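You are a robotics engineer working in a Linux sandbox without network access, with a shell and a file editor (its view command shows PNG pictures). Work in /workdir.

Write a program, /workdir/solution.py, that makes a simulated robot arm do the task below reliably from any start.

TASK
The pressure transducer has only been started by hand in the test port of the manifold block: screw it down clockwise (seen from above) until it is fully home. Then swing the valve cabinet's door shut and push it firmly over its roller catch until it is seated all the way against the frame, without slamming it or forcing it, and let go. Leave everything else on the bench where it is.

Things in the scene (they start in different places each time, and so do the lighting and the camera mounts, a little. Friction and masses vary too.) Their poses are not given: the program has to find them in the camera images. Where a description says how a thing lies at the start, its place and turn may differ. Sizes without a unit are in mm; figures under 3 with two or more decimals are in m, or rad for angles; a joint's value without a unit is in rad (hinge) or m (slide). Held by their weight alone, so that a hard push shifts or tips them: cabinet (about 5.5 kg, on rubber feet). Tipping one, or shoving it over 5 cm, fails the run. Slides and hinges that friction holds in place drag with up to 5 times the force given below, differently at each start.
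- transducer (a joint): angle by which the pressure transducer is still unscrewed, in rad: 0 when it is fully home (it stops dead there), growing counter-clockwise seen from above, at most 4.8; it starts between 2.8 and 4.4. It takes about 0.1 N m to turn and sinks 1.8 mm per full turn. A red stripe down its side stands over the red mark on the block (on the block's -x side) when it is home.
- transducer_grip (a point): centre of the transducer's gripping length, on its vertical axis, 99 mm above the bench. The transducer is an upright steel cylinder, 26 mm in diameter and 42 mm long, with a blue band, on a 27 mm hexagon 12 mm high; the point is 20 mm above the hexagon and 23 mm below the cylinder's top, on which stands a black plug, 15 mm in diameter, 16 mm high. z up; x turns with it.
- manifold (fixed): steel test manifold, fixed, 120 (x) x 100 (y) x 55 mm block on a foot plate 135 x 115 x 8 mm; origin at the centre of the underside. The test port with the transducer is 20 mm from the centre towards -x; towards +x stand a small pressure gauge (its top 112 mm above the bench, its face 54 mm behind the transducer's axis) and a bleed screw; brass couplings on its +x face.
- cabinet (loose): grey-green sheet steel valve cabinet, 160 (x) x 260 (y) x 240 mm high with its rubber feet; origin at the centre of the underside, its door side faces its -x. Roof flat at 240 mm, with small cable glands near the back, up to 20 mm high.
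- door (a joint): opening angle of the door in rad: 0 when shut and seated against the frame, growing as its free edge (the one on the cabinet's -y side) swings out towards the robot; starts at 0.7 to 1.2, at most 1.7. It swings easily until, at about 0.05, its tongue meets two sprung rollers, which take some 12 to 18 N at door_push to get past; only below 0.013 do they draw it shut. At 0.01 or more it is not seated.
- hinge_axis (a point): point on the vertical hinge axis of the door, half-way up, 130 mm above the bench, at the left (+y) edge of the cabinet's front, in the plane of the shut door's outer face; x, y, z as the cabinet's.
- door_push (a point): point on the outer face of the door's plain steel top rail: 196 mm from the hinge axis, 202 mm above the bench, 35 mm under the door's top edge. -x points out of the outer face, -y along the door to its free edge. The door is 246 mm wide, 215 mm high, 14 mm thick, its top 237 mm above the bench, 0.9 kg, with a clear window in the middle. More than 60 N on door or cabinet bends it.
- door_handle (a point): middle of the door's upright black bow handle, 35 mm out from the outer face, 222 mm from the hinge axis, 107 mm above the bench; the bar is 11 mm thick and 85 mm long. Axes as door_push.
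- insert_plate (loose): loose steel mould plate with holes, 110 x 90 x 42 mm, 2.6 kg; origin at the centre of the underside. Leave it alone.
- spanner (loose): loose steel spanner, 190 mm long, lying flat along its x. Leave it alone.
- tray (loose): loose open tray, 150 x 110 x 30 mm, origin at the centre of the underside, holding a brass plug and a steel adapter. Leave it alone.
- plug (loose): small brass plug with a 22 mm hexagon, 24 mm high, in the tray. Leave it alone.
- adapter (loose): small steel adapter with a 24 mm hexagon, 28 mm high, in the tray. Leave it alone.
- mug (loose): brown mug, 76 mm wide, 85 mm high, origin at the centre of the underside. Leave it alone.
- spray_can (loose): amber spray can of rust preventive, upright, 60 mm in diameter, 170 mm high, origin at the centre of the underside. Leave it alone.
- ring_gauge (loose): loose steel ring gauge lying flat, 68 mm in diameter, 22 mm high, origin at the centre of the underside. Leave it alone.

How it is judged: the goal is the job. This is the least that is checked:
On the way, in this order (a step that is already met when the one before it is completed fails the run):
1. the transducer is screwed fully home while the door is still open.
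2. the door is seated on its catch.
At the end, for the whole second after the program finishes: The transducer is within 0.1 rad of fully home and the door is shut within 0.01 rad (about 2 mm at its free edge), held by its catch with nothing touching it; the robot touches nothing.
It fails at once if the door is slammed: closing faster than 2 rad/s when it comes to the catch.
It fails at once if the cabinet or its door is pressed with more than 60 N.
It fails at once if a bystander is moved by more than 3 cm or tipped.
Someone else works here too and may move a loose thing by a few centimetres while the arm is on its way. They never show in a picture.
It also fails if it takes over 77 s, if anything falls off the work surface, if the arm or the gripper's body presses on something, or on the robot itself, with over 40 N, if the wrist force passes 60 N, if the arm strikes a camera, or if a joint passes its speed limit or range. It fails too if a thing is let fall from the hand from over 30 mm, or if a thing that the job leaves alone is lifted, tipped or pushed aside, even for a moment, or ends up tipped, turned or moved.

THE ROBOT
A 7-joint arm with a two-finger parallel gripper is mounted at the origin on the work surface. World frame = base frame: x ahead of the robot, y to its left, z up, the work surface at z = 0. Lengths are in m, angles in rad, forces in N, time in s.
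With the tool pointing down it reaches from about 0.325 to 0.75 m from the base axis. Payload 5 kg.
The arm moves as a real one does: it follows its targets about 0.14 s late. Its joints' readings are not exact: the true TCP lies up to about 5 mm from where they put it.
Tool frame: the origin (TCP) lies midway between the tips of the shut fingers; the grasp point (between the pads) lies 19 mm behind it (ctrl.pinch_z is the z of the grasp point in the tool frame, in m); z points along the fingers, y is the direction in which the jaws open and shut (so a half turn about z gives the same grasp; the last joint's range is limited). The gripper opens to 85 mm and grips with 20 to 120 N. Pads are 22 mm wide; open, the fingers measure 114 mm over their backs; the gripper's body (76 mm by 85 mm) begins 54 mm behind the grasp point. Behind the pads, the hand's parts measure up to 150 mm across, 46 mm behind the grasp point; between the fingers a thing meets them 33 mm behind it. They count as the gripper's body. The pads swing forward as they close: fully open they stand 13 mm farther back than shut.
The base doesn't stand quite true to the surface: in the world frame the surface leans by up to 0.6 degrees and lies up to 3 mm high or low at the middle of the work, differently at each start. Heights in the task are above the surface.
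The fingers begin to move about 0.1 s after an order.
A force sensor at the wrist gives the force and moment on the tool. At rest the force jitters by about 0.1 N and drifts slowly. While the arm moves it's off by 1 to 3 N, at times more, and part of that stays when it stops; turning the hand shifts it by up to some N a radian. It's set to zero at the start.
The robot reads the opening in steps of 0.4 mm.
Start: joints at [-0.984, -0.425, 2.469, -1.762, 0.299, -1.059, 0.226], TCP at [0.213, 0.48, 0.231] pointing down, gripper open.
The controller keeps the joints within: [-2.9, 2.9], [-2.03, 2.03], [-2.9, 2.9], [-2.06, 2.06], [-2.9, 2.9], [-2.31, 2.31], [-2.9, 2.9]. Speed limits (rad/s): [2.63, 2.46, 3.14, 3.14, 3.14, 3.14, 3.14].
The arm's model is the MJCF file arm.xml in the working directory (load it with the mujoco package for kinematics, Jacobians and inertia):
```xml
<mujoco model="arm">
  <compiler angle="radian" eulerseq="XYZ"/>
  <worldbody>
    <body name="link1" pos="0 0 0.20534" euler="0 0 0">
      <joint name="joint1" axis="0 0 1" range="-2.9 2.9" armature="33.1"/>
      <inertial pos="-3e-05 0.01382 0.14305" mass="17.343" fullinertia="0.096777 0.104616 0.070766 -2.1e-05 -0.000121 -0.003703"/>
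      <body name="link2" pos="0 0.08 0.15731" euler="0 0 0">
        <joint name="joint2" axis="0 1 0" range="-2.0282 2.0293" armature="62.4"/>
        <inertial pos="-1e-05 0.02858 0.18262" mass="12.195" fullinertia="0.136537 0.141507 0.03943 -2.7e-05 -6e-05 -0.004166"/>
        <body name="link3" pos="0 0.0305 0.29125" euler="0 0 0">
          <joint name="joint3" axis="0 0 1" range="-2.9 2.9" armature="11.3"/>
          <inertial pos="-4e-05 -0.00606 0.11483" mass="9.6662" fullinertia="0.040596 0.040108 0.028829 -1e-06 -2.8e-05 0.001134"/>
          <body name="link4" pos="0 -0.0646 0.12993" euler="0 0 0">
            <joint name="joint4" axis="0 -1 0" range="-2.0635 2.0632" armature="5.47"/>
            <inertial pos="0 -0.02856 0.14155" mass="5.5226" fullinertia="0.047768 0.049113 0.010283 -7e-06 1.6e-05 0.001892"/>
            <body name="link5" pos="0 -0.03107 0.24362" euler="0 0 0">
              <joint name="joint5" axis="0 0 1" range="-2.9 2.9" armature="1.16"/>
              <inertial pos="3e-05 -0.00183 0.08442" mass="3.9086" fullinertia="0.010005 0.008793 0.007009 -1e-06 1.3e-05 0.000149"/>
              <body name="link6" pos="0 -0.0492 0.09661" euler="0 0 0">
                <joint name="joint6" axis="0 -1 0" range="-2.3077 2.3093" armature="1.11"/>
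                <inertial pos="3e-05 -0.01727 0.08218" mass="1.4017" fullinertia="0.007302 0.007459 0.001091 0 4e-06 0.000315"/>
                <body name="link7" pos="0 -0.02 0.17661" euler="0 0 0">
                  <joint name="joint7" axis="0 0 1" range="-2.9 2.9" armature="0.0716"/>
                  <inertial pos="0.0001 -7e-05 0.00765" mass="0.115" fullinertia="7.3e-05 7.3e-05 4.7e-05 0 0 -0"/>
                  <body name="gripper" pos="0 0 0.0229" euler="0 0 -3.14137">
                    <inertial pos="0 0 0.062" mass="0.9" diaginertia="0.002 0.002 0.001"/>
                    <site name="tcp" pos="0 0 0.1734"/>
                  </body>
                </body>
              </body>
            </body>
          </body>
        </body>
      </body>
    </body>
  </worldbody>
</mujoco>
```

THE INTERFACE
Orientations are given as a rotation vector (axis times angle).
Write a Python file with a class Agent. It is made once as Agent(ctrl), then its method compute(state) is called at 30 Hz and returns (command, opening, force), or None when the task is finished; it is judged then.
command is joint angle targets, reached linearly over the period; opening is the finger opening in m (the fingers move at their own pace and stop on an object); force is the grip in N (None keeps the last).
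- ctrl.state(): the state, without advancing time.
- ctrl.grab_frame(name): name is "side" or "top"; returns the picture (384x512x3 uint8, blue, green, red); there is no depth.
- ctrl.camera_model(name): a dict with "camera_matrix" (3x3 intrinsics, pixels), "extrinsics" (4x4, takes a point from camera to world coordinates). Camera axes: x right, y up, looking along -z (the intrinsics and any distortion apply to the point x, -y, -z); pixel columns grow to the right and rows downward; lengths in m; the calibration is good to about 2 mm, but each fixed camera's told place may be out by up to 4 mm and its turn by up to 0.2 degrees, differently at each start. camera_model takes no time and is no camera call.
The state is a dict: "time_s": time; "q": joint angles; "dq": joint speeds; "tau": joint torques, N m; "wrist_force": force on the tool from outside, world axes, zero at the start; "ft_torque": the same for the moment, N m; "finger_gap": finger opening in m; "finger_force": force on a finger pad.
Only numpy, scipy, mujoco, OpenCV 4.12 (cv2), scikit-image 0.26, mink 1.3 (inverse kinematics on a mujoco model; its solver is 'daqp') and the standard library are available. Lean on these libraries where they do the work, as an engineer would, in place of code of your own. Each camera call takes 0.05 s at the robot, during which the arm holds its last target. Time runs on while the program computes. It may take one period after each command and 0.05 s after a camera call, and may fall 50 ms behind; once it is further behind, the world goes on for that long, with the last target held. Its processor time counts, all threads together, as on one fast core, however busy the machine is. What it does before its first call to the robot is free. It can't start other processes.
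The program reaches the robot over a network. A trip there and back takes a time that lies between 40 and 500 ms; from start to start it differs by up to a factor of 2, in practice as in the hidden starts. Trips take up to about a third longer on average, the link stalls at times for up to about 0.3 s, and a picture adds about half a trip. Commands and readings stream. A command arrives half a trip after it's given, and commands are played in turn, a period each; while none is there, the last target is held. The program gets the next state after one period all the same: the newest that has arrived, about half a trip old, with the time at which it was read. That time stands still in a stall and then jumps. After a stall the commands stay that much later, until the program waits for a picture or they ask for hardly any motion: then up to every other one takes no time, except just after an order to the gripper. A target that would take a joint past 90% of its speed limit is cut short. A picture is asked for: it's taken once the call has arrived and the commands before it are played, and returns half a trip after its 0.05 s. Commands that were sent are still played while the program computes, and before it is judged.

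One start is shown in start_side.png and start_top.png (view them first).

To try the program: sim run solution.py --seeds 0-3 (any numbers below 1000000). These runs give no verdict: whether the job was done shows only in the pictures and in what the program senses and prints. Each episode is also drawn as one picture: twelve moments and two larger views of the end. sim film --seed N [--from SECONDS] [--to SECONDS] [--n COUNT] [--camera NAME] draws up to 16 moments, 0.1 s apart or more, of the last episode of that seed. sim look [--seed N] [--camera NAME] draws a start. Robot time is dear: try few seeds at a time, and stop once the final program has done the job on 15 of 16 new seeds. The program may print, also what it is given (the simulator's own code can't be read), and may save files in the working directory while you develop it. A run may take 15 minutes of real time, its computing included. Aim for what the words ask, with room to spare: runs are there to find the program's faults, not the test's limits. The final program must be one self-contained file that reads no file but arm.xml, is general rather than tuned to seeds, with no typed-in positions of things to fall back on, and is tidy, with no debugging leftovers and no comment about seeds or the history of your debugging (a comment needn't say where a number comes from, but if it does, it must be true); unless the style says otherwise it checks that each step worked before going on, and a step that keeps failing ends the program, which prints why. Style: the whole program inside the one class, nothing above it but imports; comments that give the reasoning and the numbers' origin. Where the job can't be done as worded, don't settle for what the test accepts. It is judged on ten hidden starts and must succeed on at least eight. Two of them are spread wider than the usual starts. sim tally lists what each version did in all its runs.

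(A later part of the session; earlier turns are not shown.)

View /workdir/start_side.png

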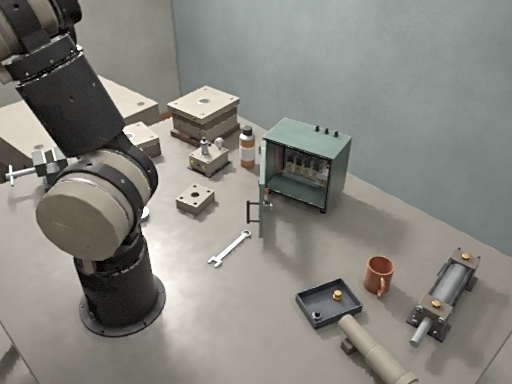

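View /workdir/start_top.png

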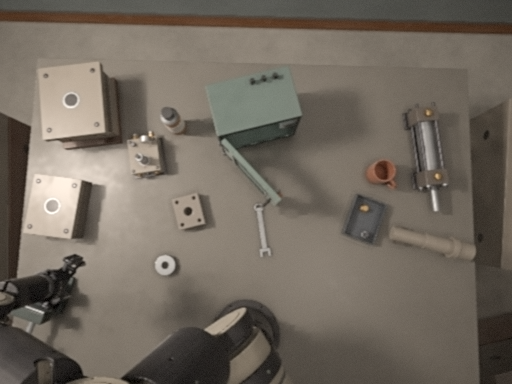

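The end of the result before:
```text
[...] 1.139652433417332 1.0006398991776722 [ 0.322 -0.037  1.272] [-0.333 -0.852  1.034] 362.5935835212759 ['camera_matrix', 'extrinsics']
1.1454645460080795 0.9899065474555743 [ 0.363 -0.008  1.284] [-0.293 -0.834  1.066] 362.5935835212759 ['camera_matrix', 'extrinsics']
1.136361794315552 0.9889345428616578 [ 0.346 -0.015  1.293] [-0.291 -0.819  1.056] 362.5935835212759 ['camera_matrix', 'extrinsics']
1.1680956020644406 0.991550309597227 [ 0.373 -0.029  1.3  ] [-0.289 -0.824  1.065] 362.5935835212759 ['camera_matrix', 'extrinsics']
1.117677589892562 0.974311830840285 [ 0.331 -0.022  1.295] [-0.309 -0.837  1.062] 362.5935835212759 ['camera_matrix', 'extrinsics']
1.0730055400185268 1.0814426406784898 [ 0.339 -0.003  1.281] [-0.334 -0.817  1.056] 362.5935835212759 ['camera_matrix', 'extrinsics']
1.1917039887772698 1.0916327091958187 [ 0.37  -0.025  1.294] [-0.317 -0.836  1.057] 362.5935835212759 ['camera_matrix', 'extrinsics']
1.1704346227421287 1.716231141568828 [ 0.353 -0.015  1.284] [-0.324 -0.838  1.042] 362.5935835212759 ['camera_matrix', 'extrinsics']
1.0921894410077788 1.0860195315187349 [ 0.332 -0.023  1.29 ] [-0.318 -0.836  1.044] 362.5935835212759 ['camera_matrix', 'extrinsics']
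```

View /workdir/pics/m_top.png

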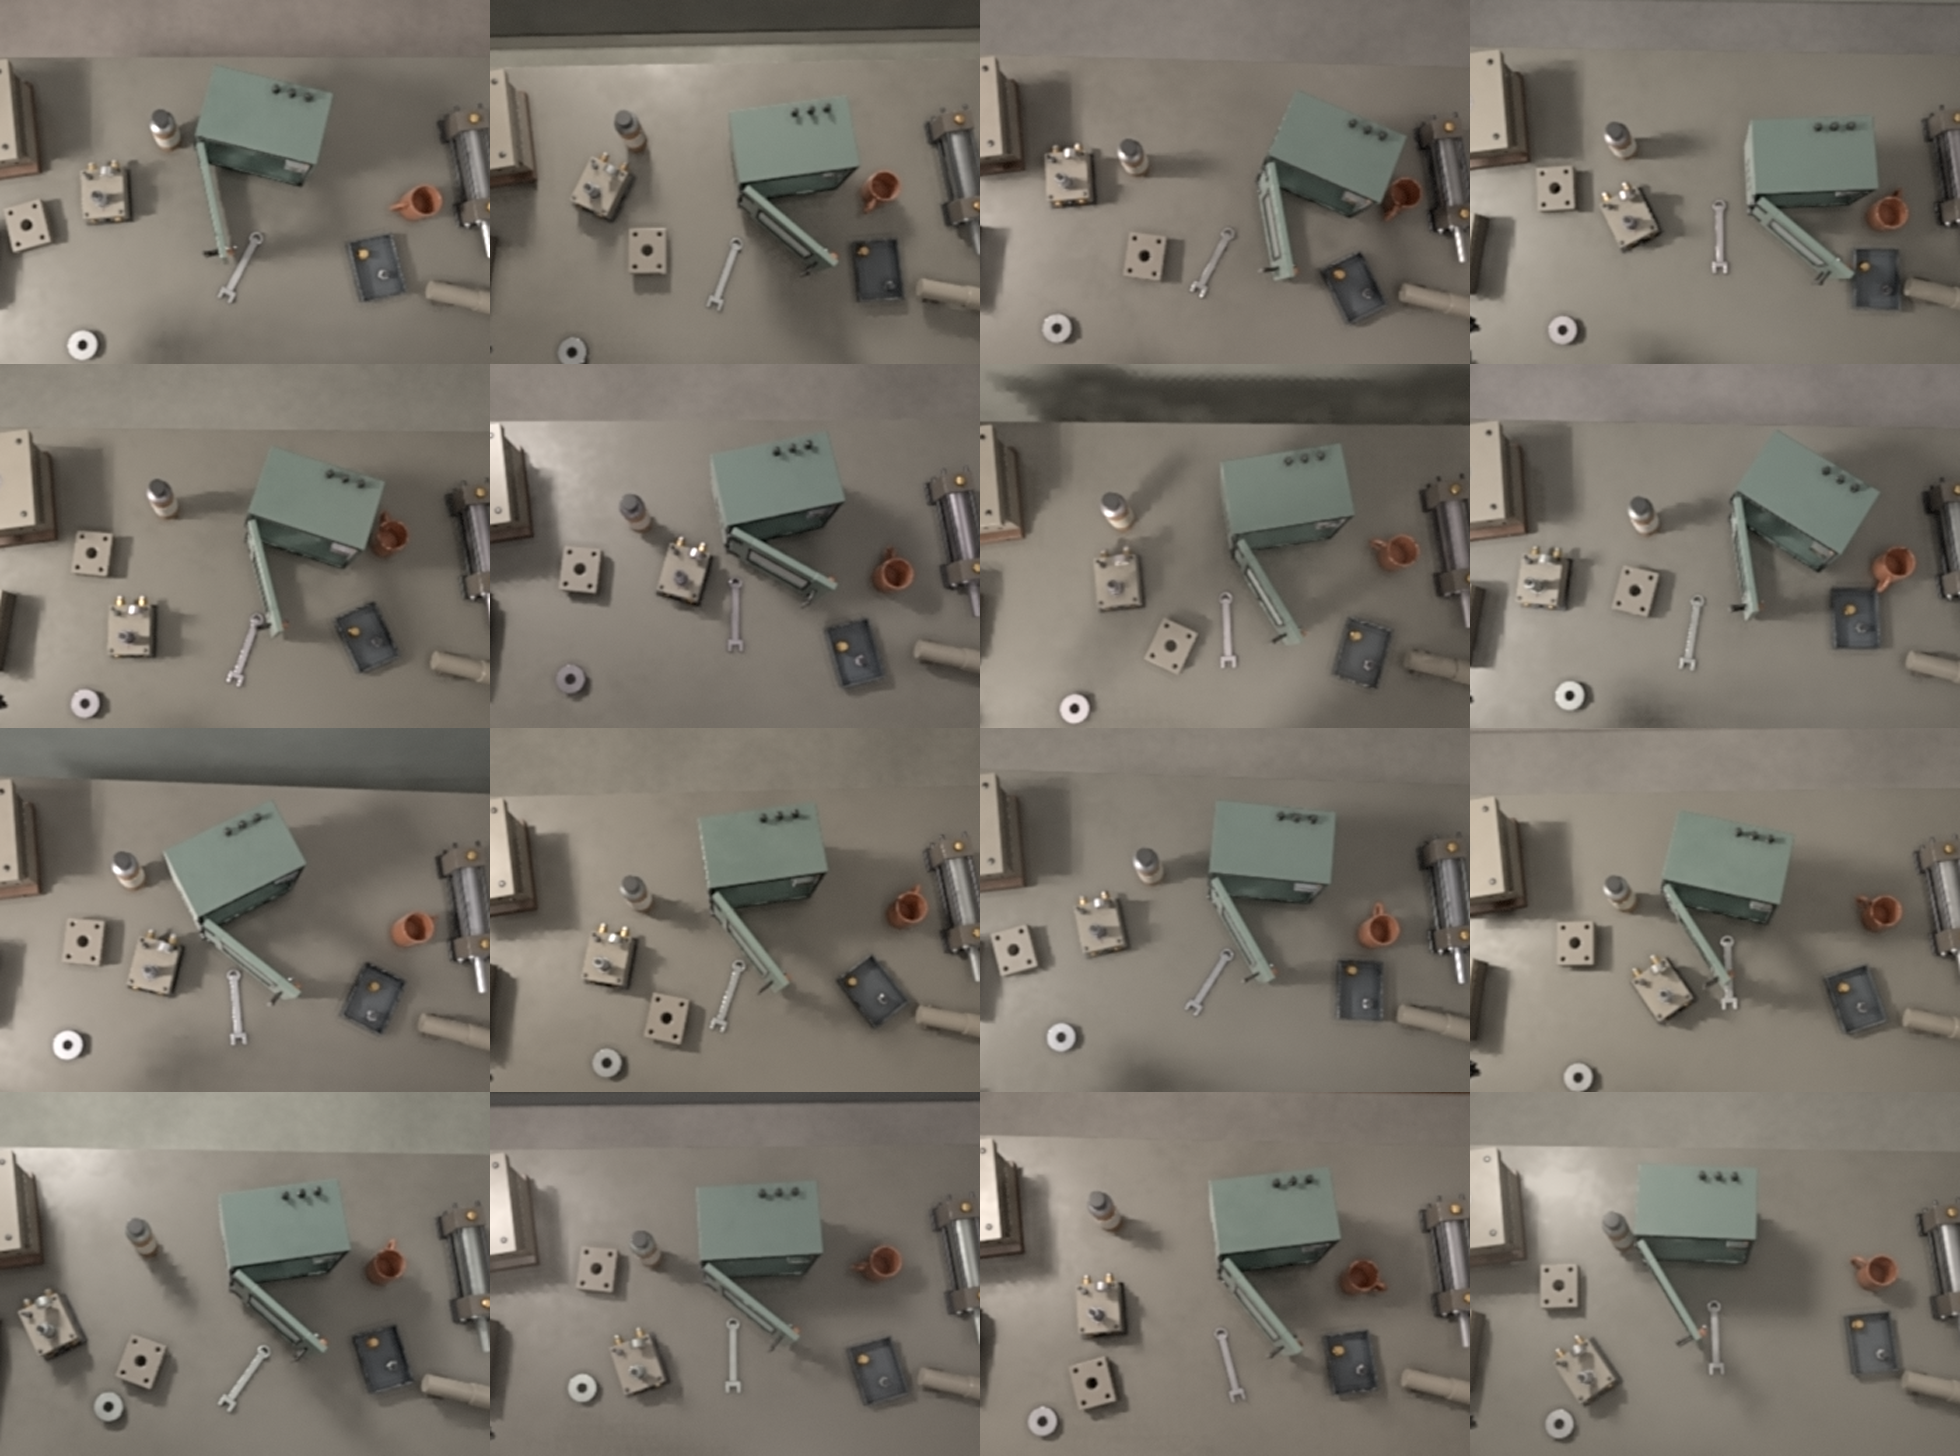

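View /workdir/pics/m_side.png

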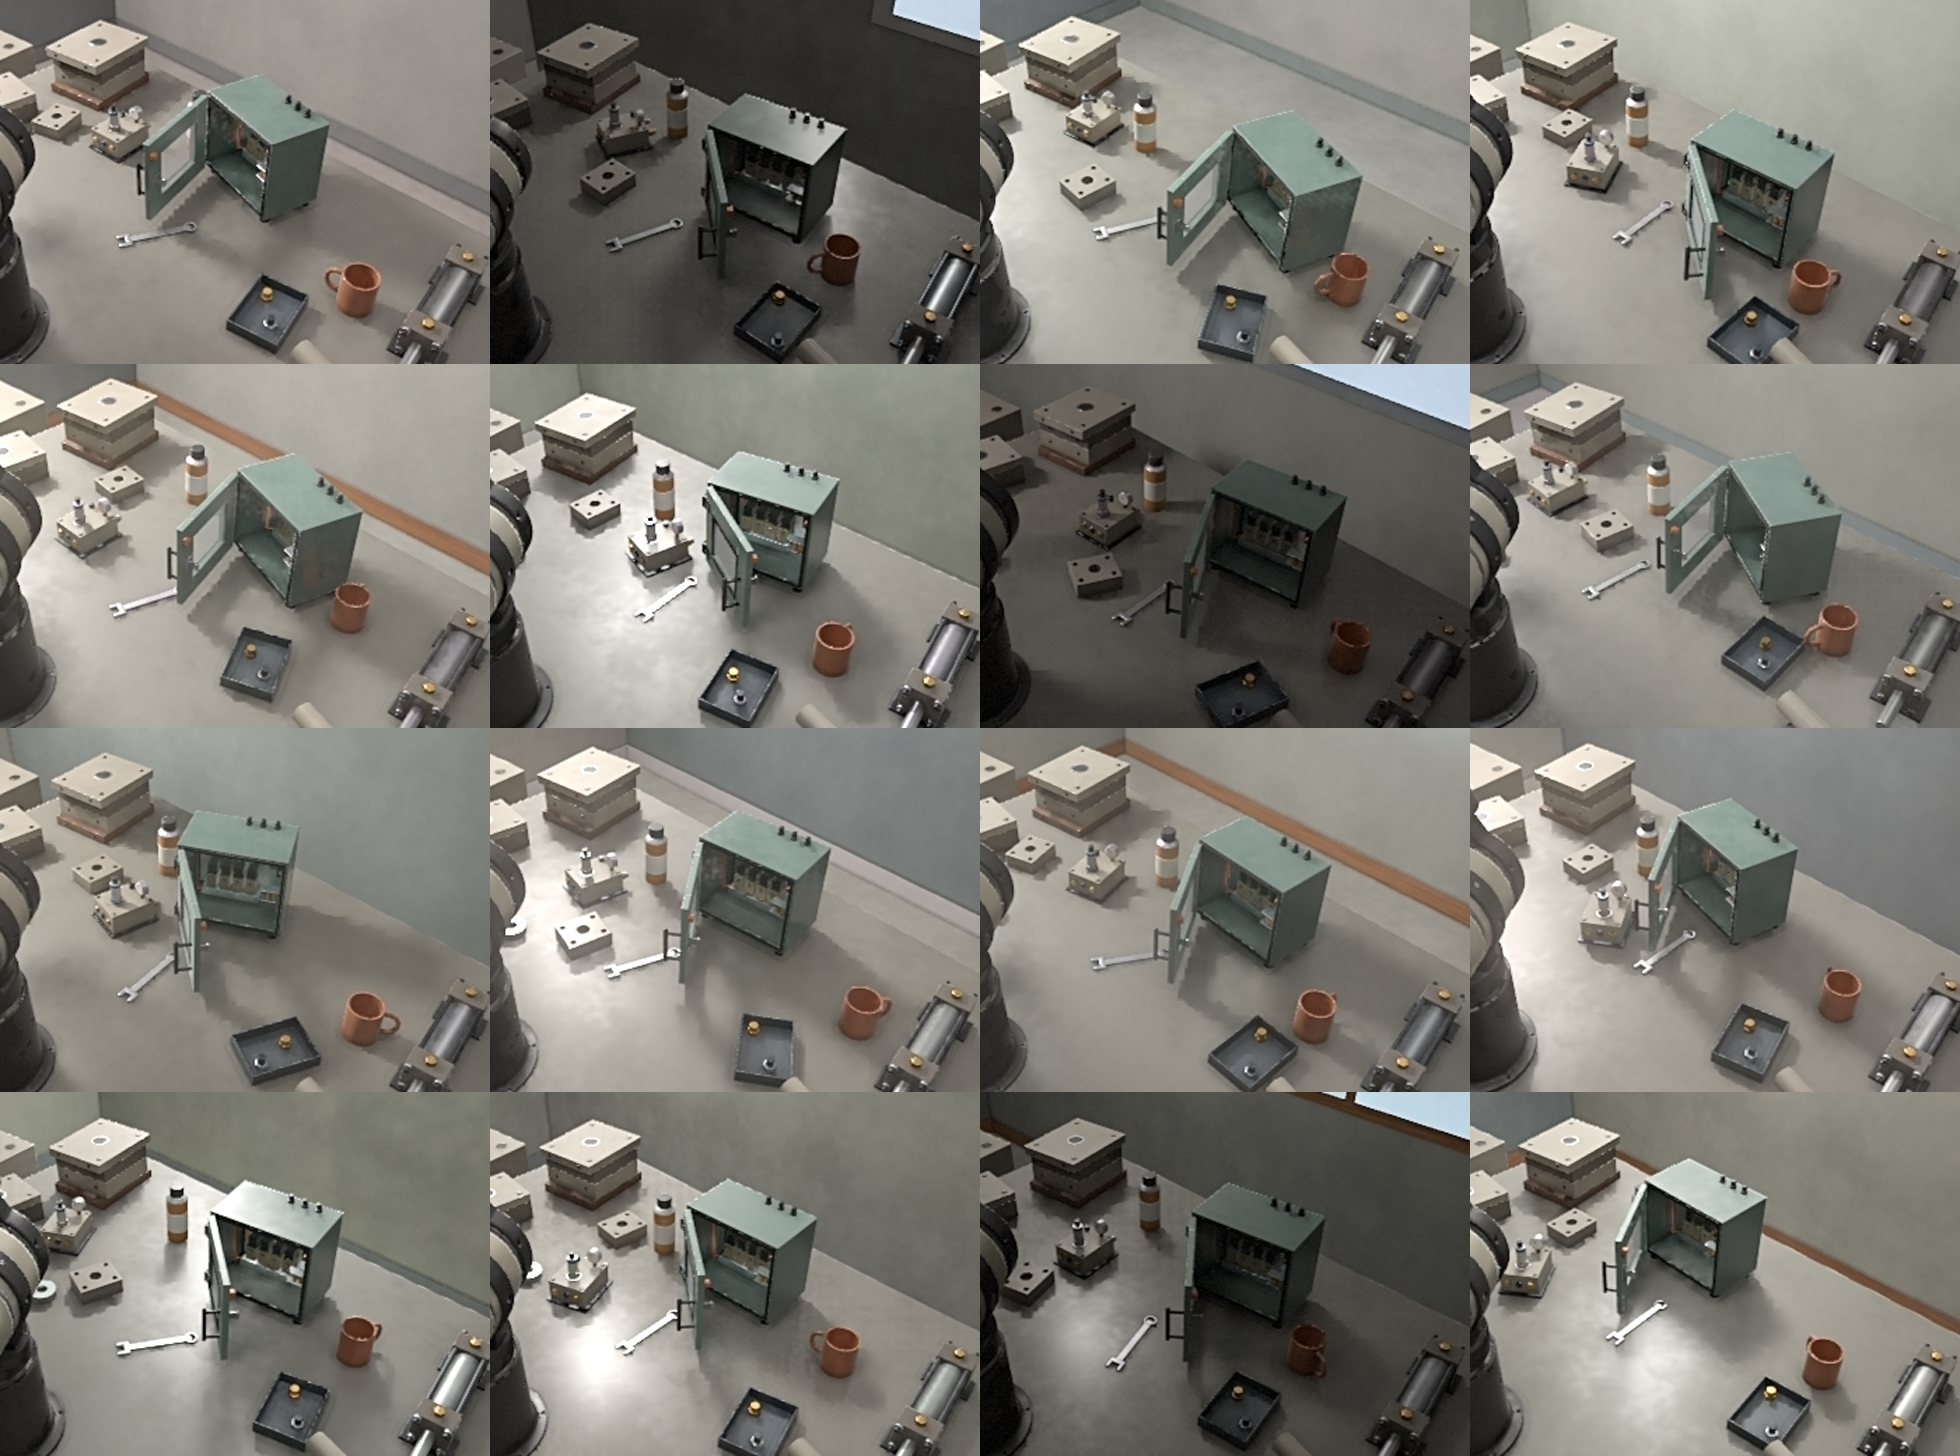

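```bash
cd /workdir; cat > dev/util.py <<'E'
import pickle,cv2,numpy as np
def load(i): return pickle.load(open('/workdir/data/s%d.pkl'%i,'rb'))
def proj(m,P):
    E=m['extrinsics'];K=m['camera_matrix']
    p=(np.asarray(P,float)-E[:3,3])@E[:3,:3]*[1,-1,-1]
    return (p@K.T)[...,:2]/p[...,2:]
def back(m,uv,z):
    E=m['extrinsics'];K=m['camera_matrix']
    d=E[:3,:3]@(np.linalg.solve(K,[uv[0],uv[1],1])*[1,-1,-1])
    return E[:3,3]+d*(z-E[2,3])/d[2]
E
cat > dev/z.py <<'E'
from util import *
pts=[(100,196),(592,190),(1066,183),(1632,222),(128,637),(680,580),(1116,583),(1535,586),(150,970),(605,962),(1098,932),(1668,995),(48,1328),(638,1364),(1098,1314),(1592,1373)]
T=[];S=[]
for i,(u,v) in enumerate(pts):
    d=load(i); u=(u%490)/1.4+90; v=(v%364)/1.4+30
    P=back(d['top_m'],(u,v),.13); print(i,P.round(3))
    for n,L in (('top',T),('side',S)):
        c=proj(d[n+'_m'],P-[0,0,.05]).astype(int)
        im=np.mean(d[n],0).astype('uint8')[c[1]-30:c[1]+30,c[0]-30:c[0]+30]
        L.append(cv2.resize(im,None,fx=7,fy=7,interpolation=cv2.INTER_CUBIC))
for n,L in (('top',T),('side',S)):
    cv2.imwrite('pics/z_%s.png'%n,np.vstack([np.hstack(L[i*4:i*4+4]) for i in range(4)]))
E
python dev/z.py
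```

View /workdir/pics/z_top.png

View /workdir/pics/z_side.png

```text
0 [0.576 0.28  0.13 ]
1 [0.594 0.292 0.13 ]
2 [0.601 0.32  0.13 ]
3 [0.489 0.168 0.13 ]
4 [0.398 0.238 0.13 ]
5 [0.519 0.077 0.13 ]
6 [0.524 0.199 0.13 ]
7 [0.502 0.387 0.13 ]
8 [0.459 0.157 0.13 ]
9 [0.5   0.256 0.13 ]
10 [0.528 0.243 0.13 ]
11 [0.407 0.08  0.13 ]
12 [0.474 0.4   0.13 ]
13 [0.4   0.186 0.13 ]
14 [0.485 0.243 0.13 ]
15 [0.36  0.252 0.13 ]
```

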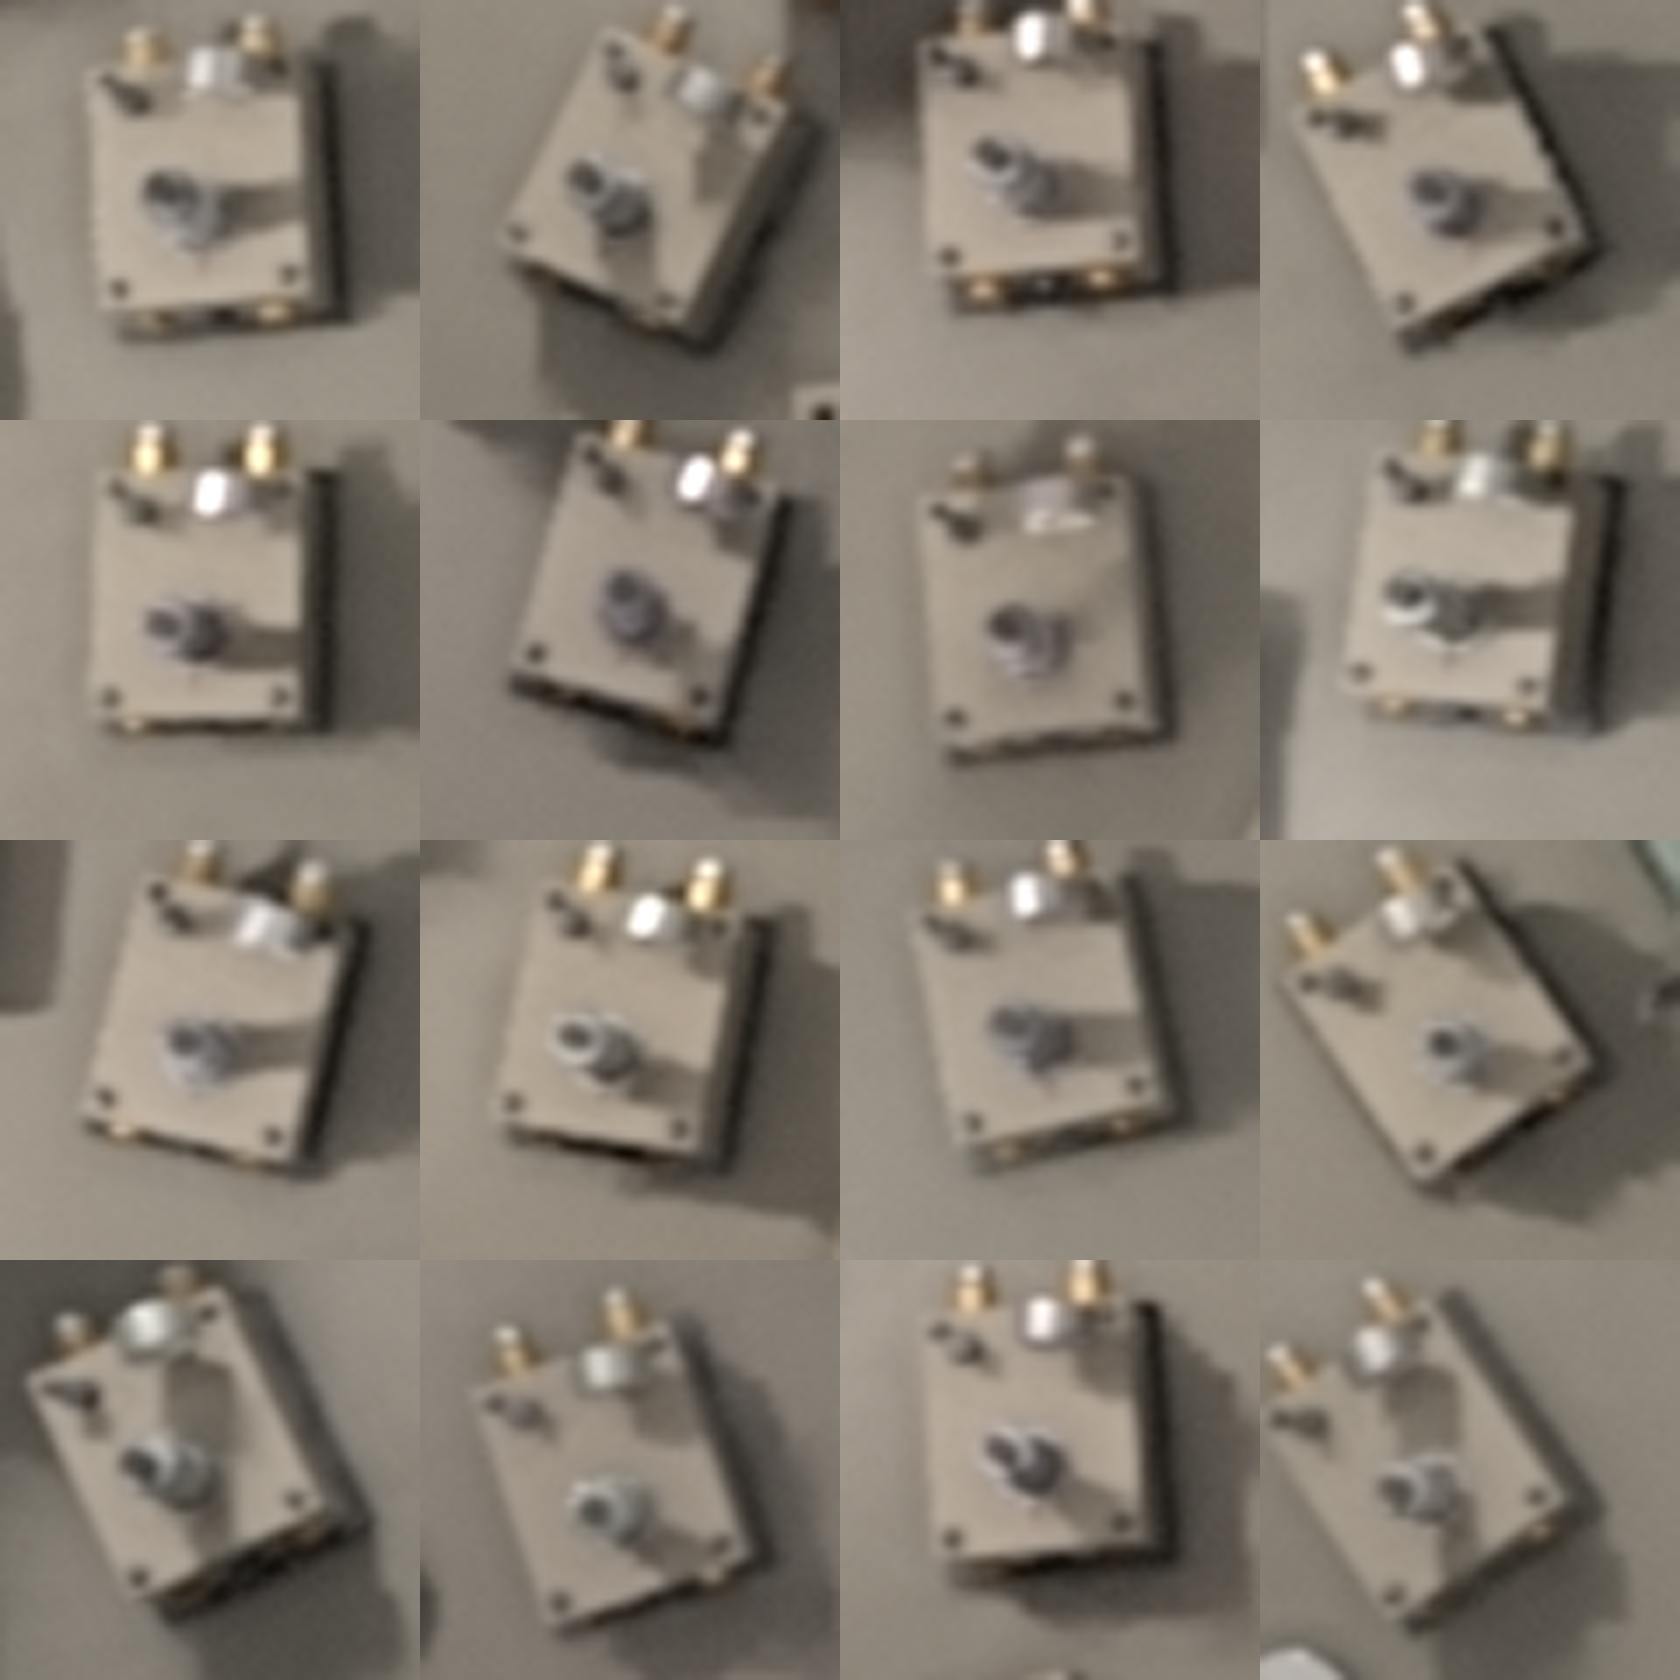

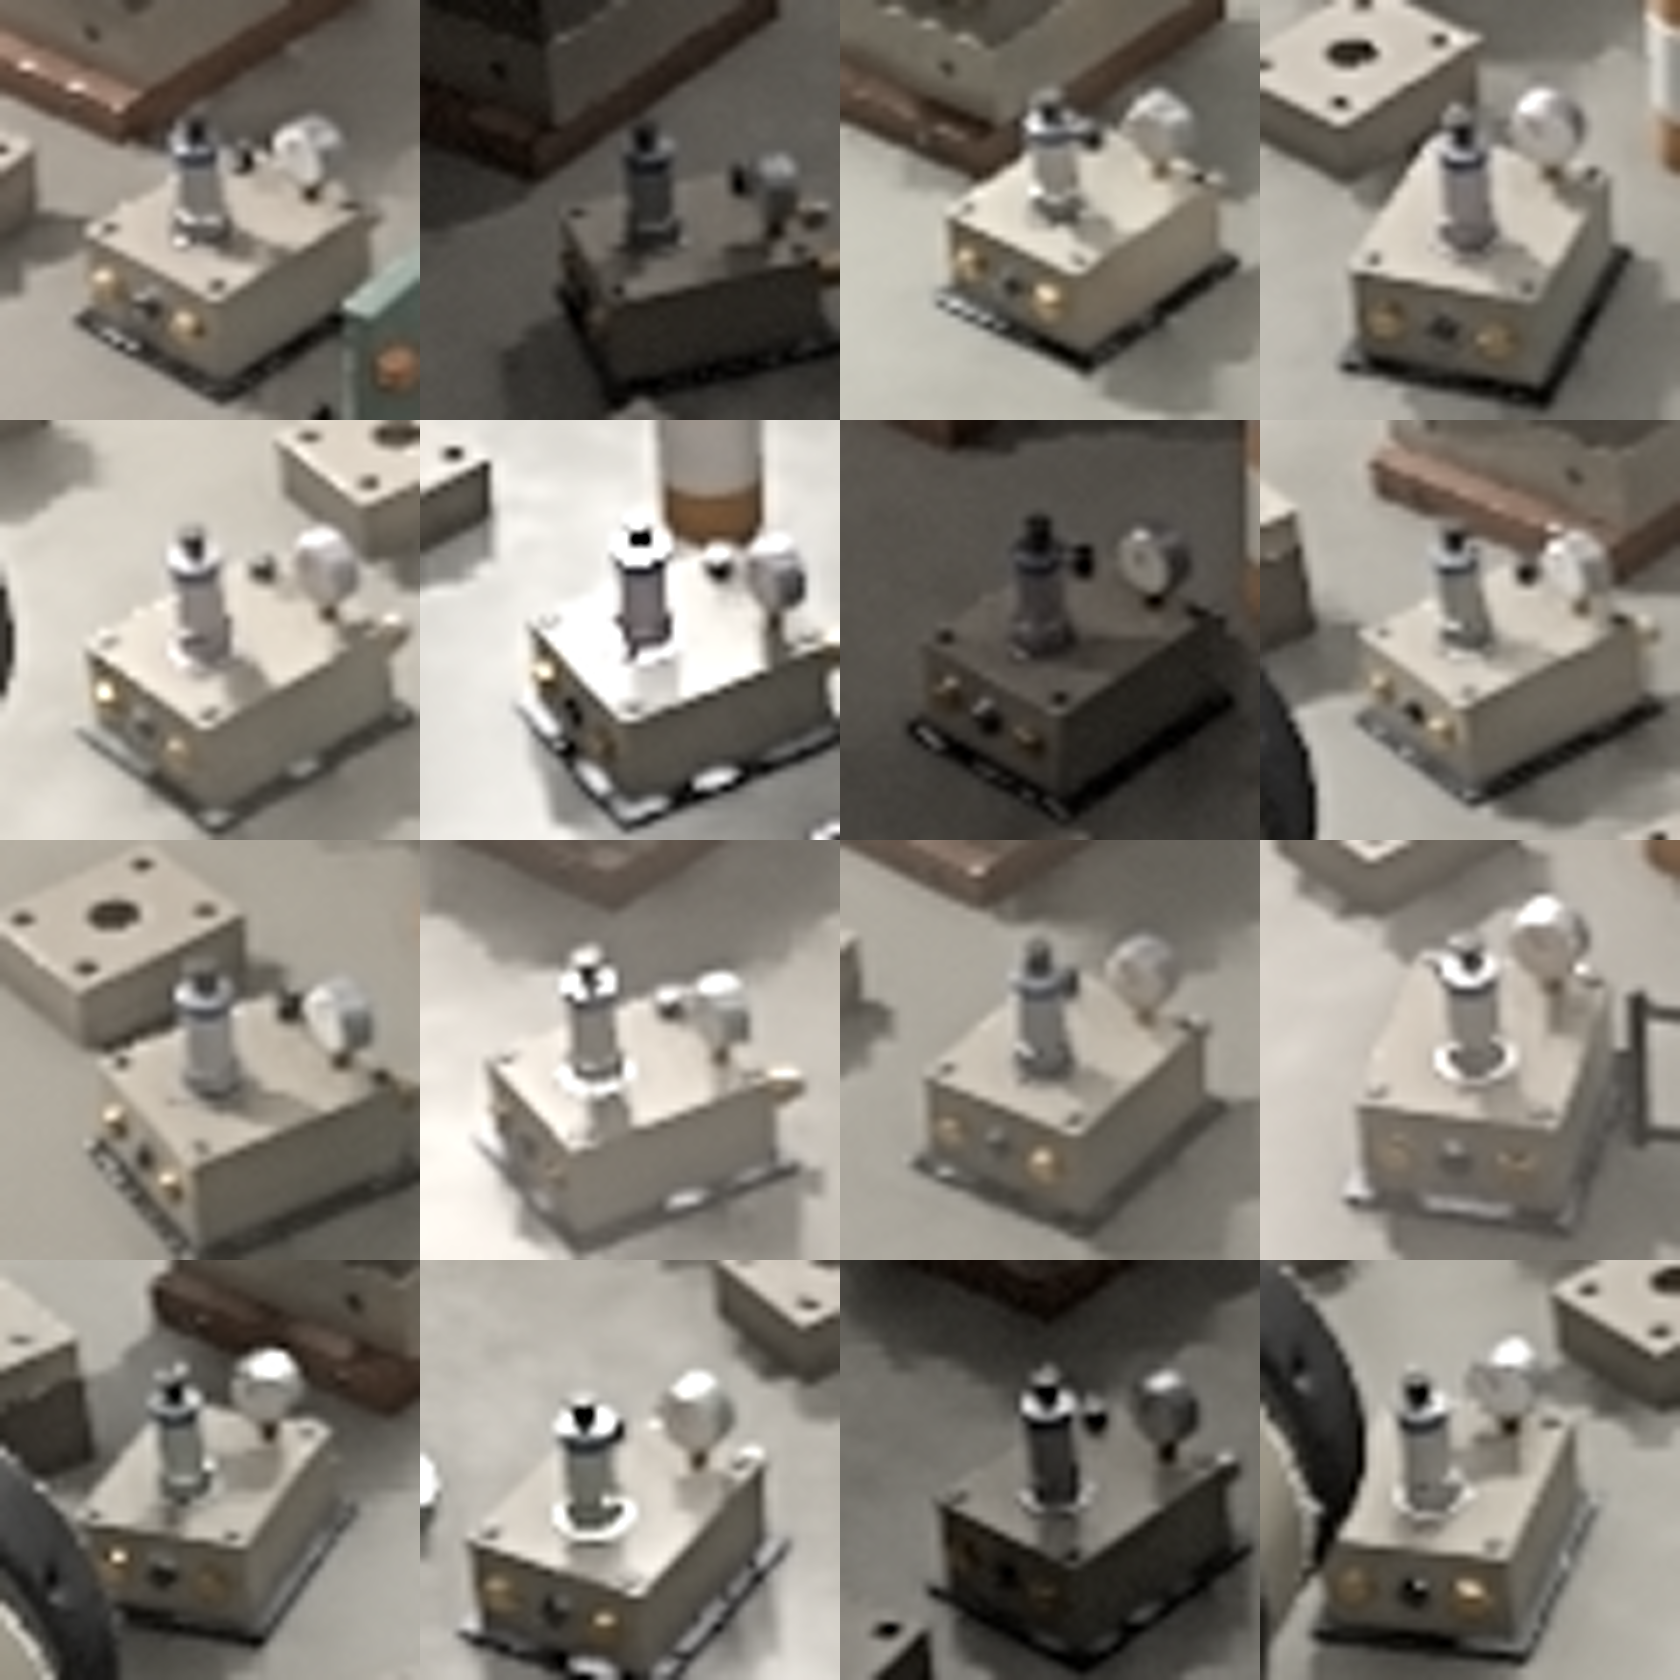

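```bash
cd /workdir; cat >> dev/util.py <<'E'
def rect(m,im,c,yaw,z,ext,res):
    (x0,x1),(y0,y1)=ext
    X,Y=np.meshgrid(np.arange(x1,x0,-res),np.arange(y1,y0,-res),indexing='ij')
    P=np.stack([c[0]+np.cos(yaw)*X-np.sin(yaw)*Y,c[1]+np.sin(yaw)*X+np.cos(yaw)*Y,np.full_like(X,z)],-1)
    uv=proj(m,P).astype('float32')
    return cv2.remap(im,uv[...,0],uv[...,1],cv2.INTER_CUBIC)
E
cat > dev/c.py <<'E'
from util import *
L=[];G=[]
for i in range(16):
    d=load(i); im=np.mean(d['top'],0).astype('float32'); m=d['top_m']
    b,g,r=cv2.split(im); gr=(g-r)/(g+r+10)
    R=rect(m,gr,(0,0),0,.24,((.2,.95),(-.55,.35)),.002); I=rect(m,g,(0,0),0,.24,((.2,.95),(-.55,.35)),.002)
    M=(R>.04); M&=I>.8*np.median(I[M]); M=cv2.morphologyEx(cv2.morphologyEx(M.astype('uint8'),cv2.MORPH_CLOSE,np.ones((3,3))),cv2.MORPH_OPEN,cv2.getStructuringElement(2,(25,25)))
    c=max(cv2.findContours(M,0,1)[0],key=cv2.contourArea); (u,v),(w,h),a=cv2.minAreaRect(c)
    if w<h: w,h,a=h,w,a-90
    c=(.95-v*.002,.35-u*.002); print(i,np.round(c,3),w*2,h*2,a,np.median(R[M>0]),np.median(R))
    L.append(rect(m,im,c,-np.radians(a),.24,((-.36,.12),(-.2,.2)),.0008)); G.append(np.clip(R*1500+100,0,255))
cv2.imwrite('pics/c.png',np.vstack([np.hstack(L[i*4:i*4+4]) for i in range(2)]))
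cv2.imwrite('pics/g.png',np.vstack([np.hstack(G[i*4:i*4+4]) for i in range(4)]))
E
python dev/c.py
```

View /workdir/pics/c.png

View /workdir/pics/g.png

```text
0 [ 0.729 -0.091] 244.9315185546875 146.00460815429688 14.647375106811523 0.044929806 -0.025897125
1 [ 0.662 -0.249] 92.0 78.0 -90.0 0.040791806 -0.026774839
2 [ 0.608 -0.328] 67.88224792480469 55.154327392578125 45.0 0.04064188 -0.030951107
3 [ 0.625 -0.228] 248.0 150.0 0.0 0.045041252 -0.02325985
4 [ 0.717 -0.127] 139.77267456054688 129.65338134765625 -71.56505012512207 0.042212624 -0.027182382
5 [ 0.72 -0.14] 237.69276428222656 140.41917419433594 -11.309928894042969 0.043158505 -0.0274922
6 [ 0.698 -0.255] 90.35431671142578 69.87123107910156 -8.972625732421875 0.040620834 -0.026831253
7 [ 0.701 -0.217] 245.6883087158203 144.489013671875 32.784278869628906 0.045954604 -0.02277783
8 [ 0.692 -0.023] 228.0789337158203 136.84735107421875 -26.565048217773438 0.041343555 -0.027943272
9 [ 0.731 -0.086] 175.93017578125 139.28439331054688 -8.746162414550781 0.04212144 -0.030785201
10 [ 0.718 -0.146] 240.6439971923828 141.2357635498047 5.194429397583008 0.042625837 -0.025242979
11 [ 0.698 -0.058] 241.8655242919922 144.9818878173828 13.240520477294922 0.044378888 -0.02693959
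12 [ 0.691 -0.127] 246.00344848632812 149.49388122558594 -6.76617431640625 0.046373446 -0.021278527
13 [ 0.688 -0.134] 150.1082763671875 110.09146881103516 -5.194427490234375 0.041455768 -0.027594635
14 [ 0.665 -0.106] 69.81734466552734 52.95135498046875 78.69007110595703 0.04083895 -0.031451613
15 [ 0.686 -0.068] 52.0 52.0 90.0 0.040869936 -0.023376875
[ WARN:0@0.706] global loadsave.cpp:1063 imwrite_ Unsupported depth image for selected encoder is fallbacked to CV_8U.
```

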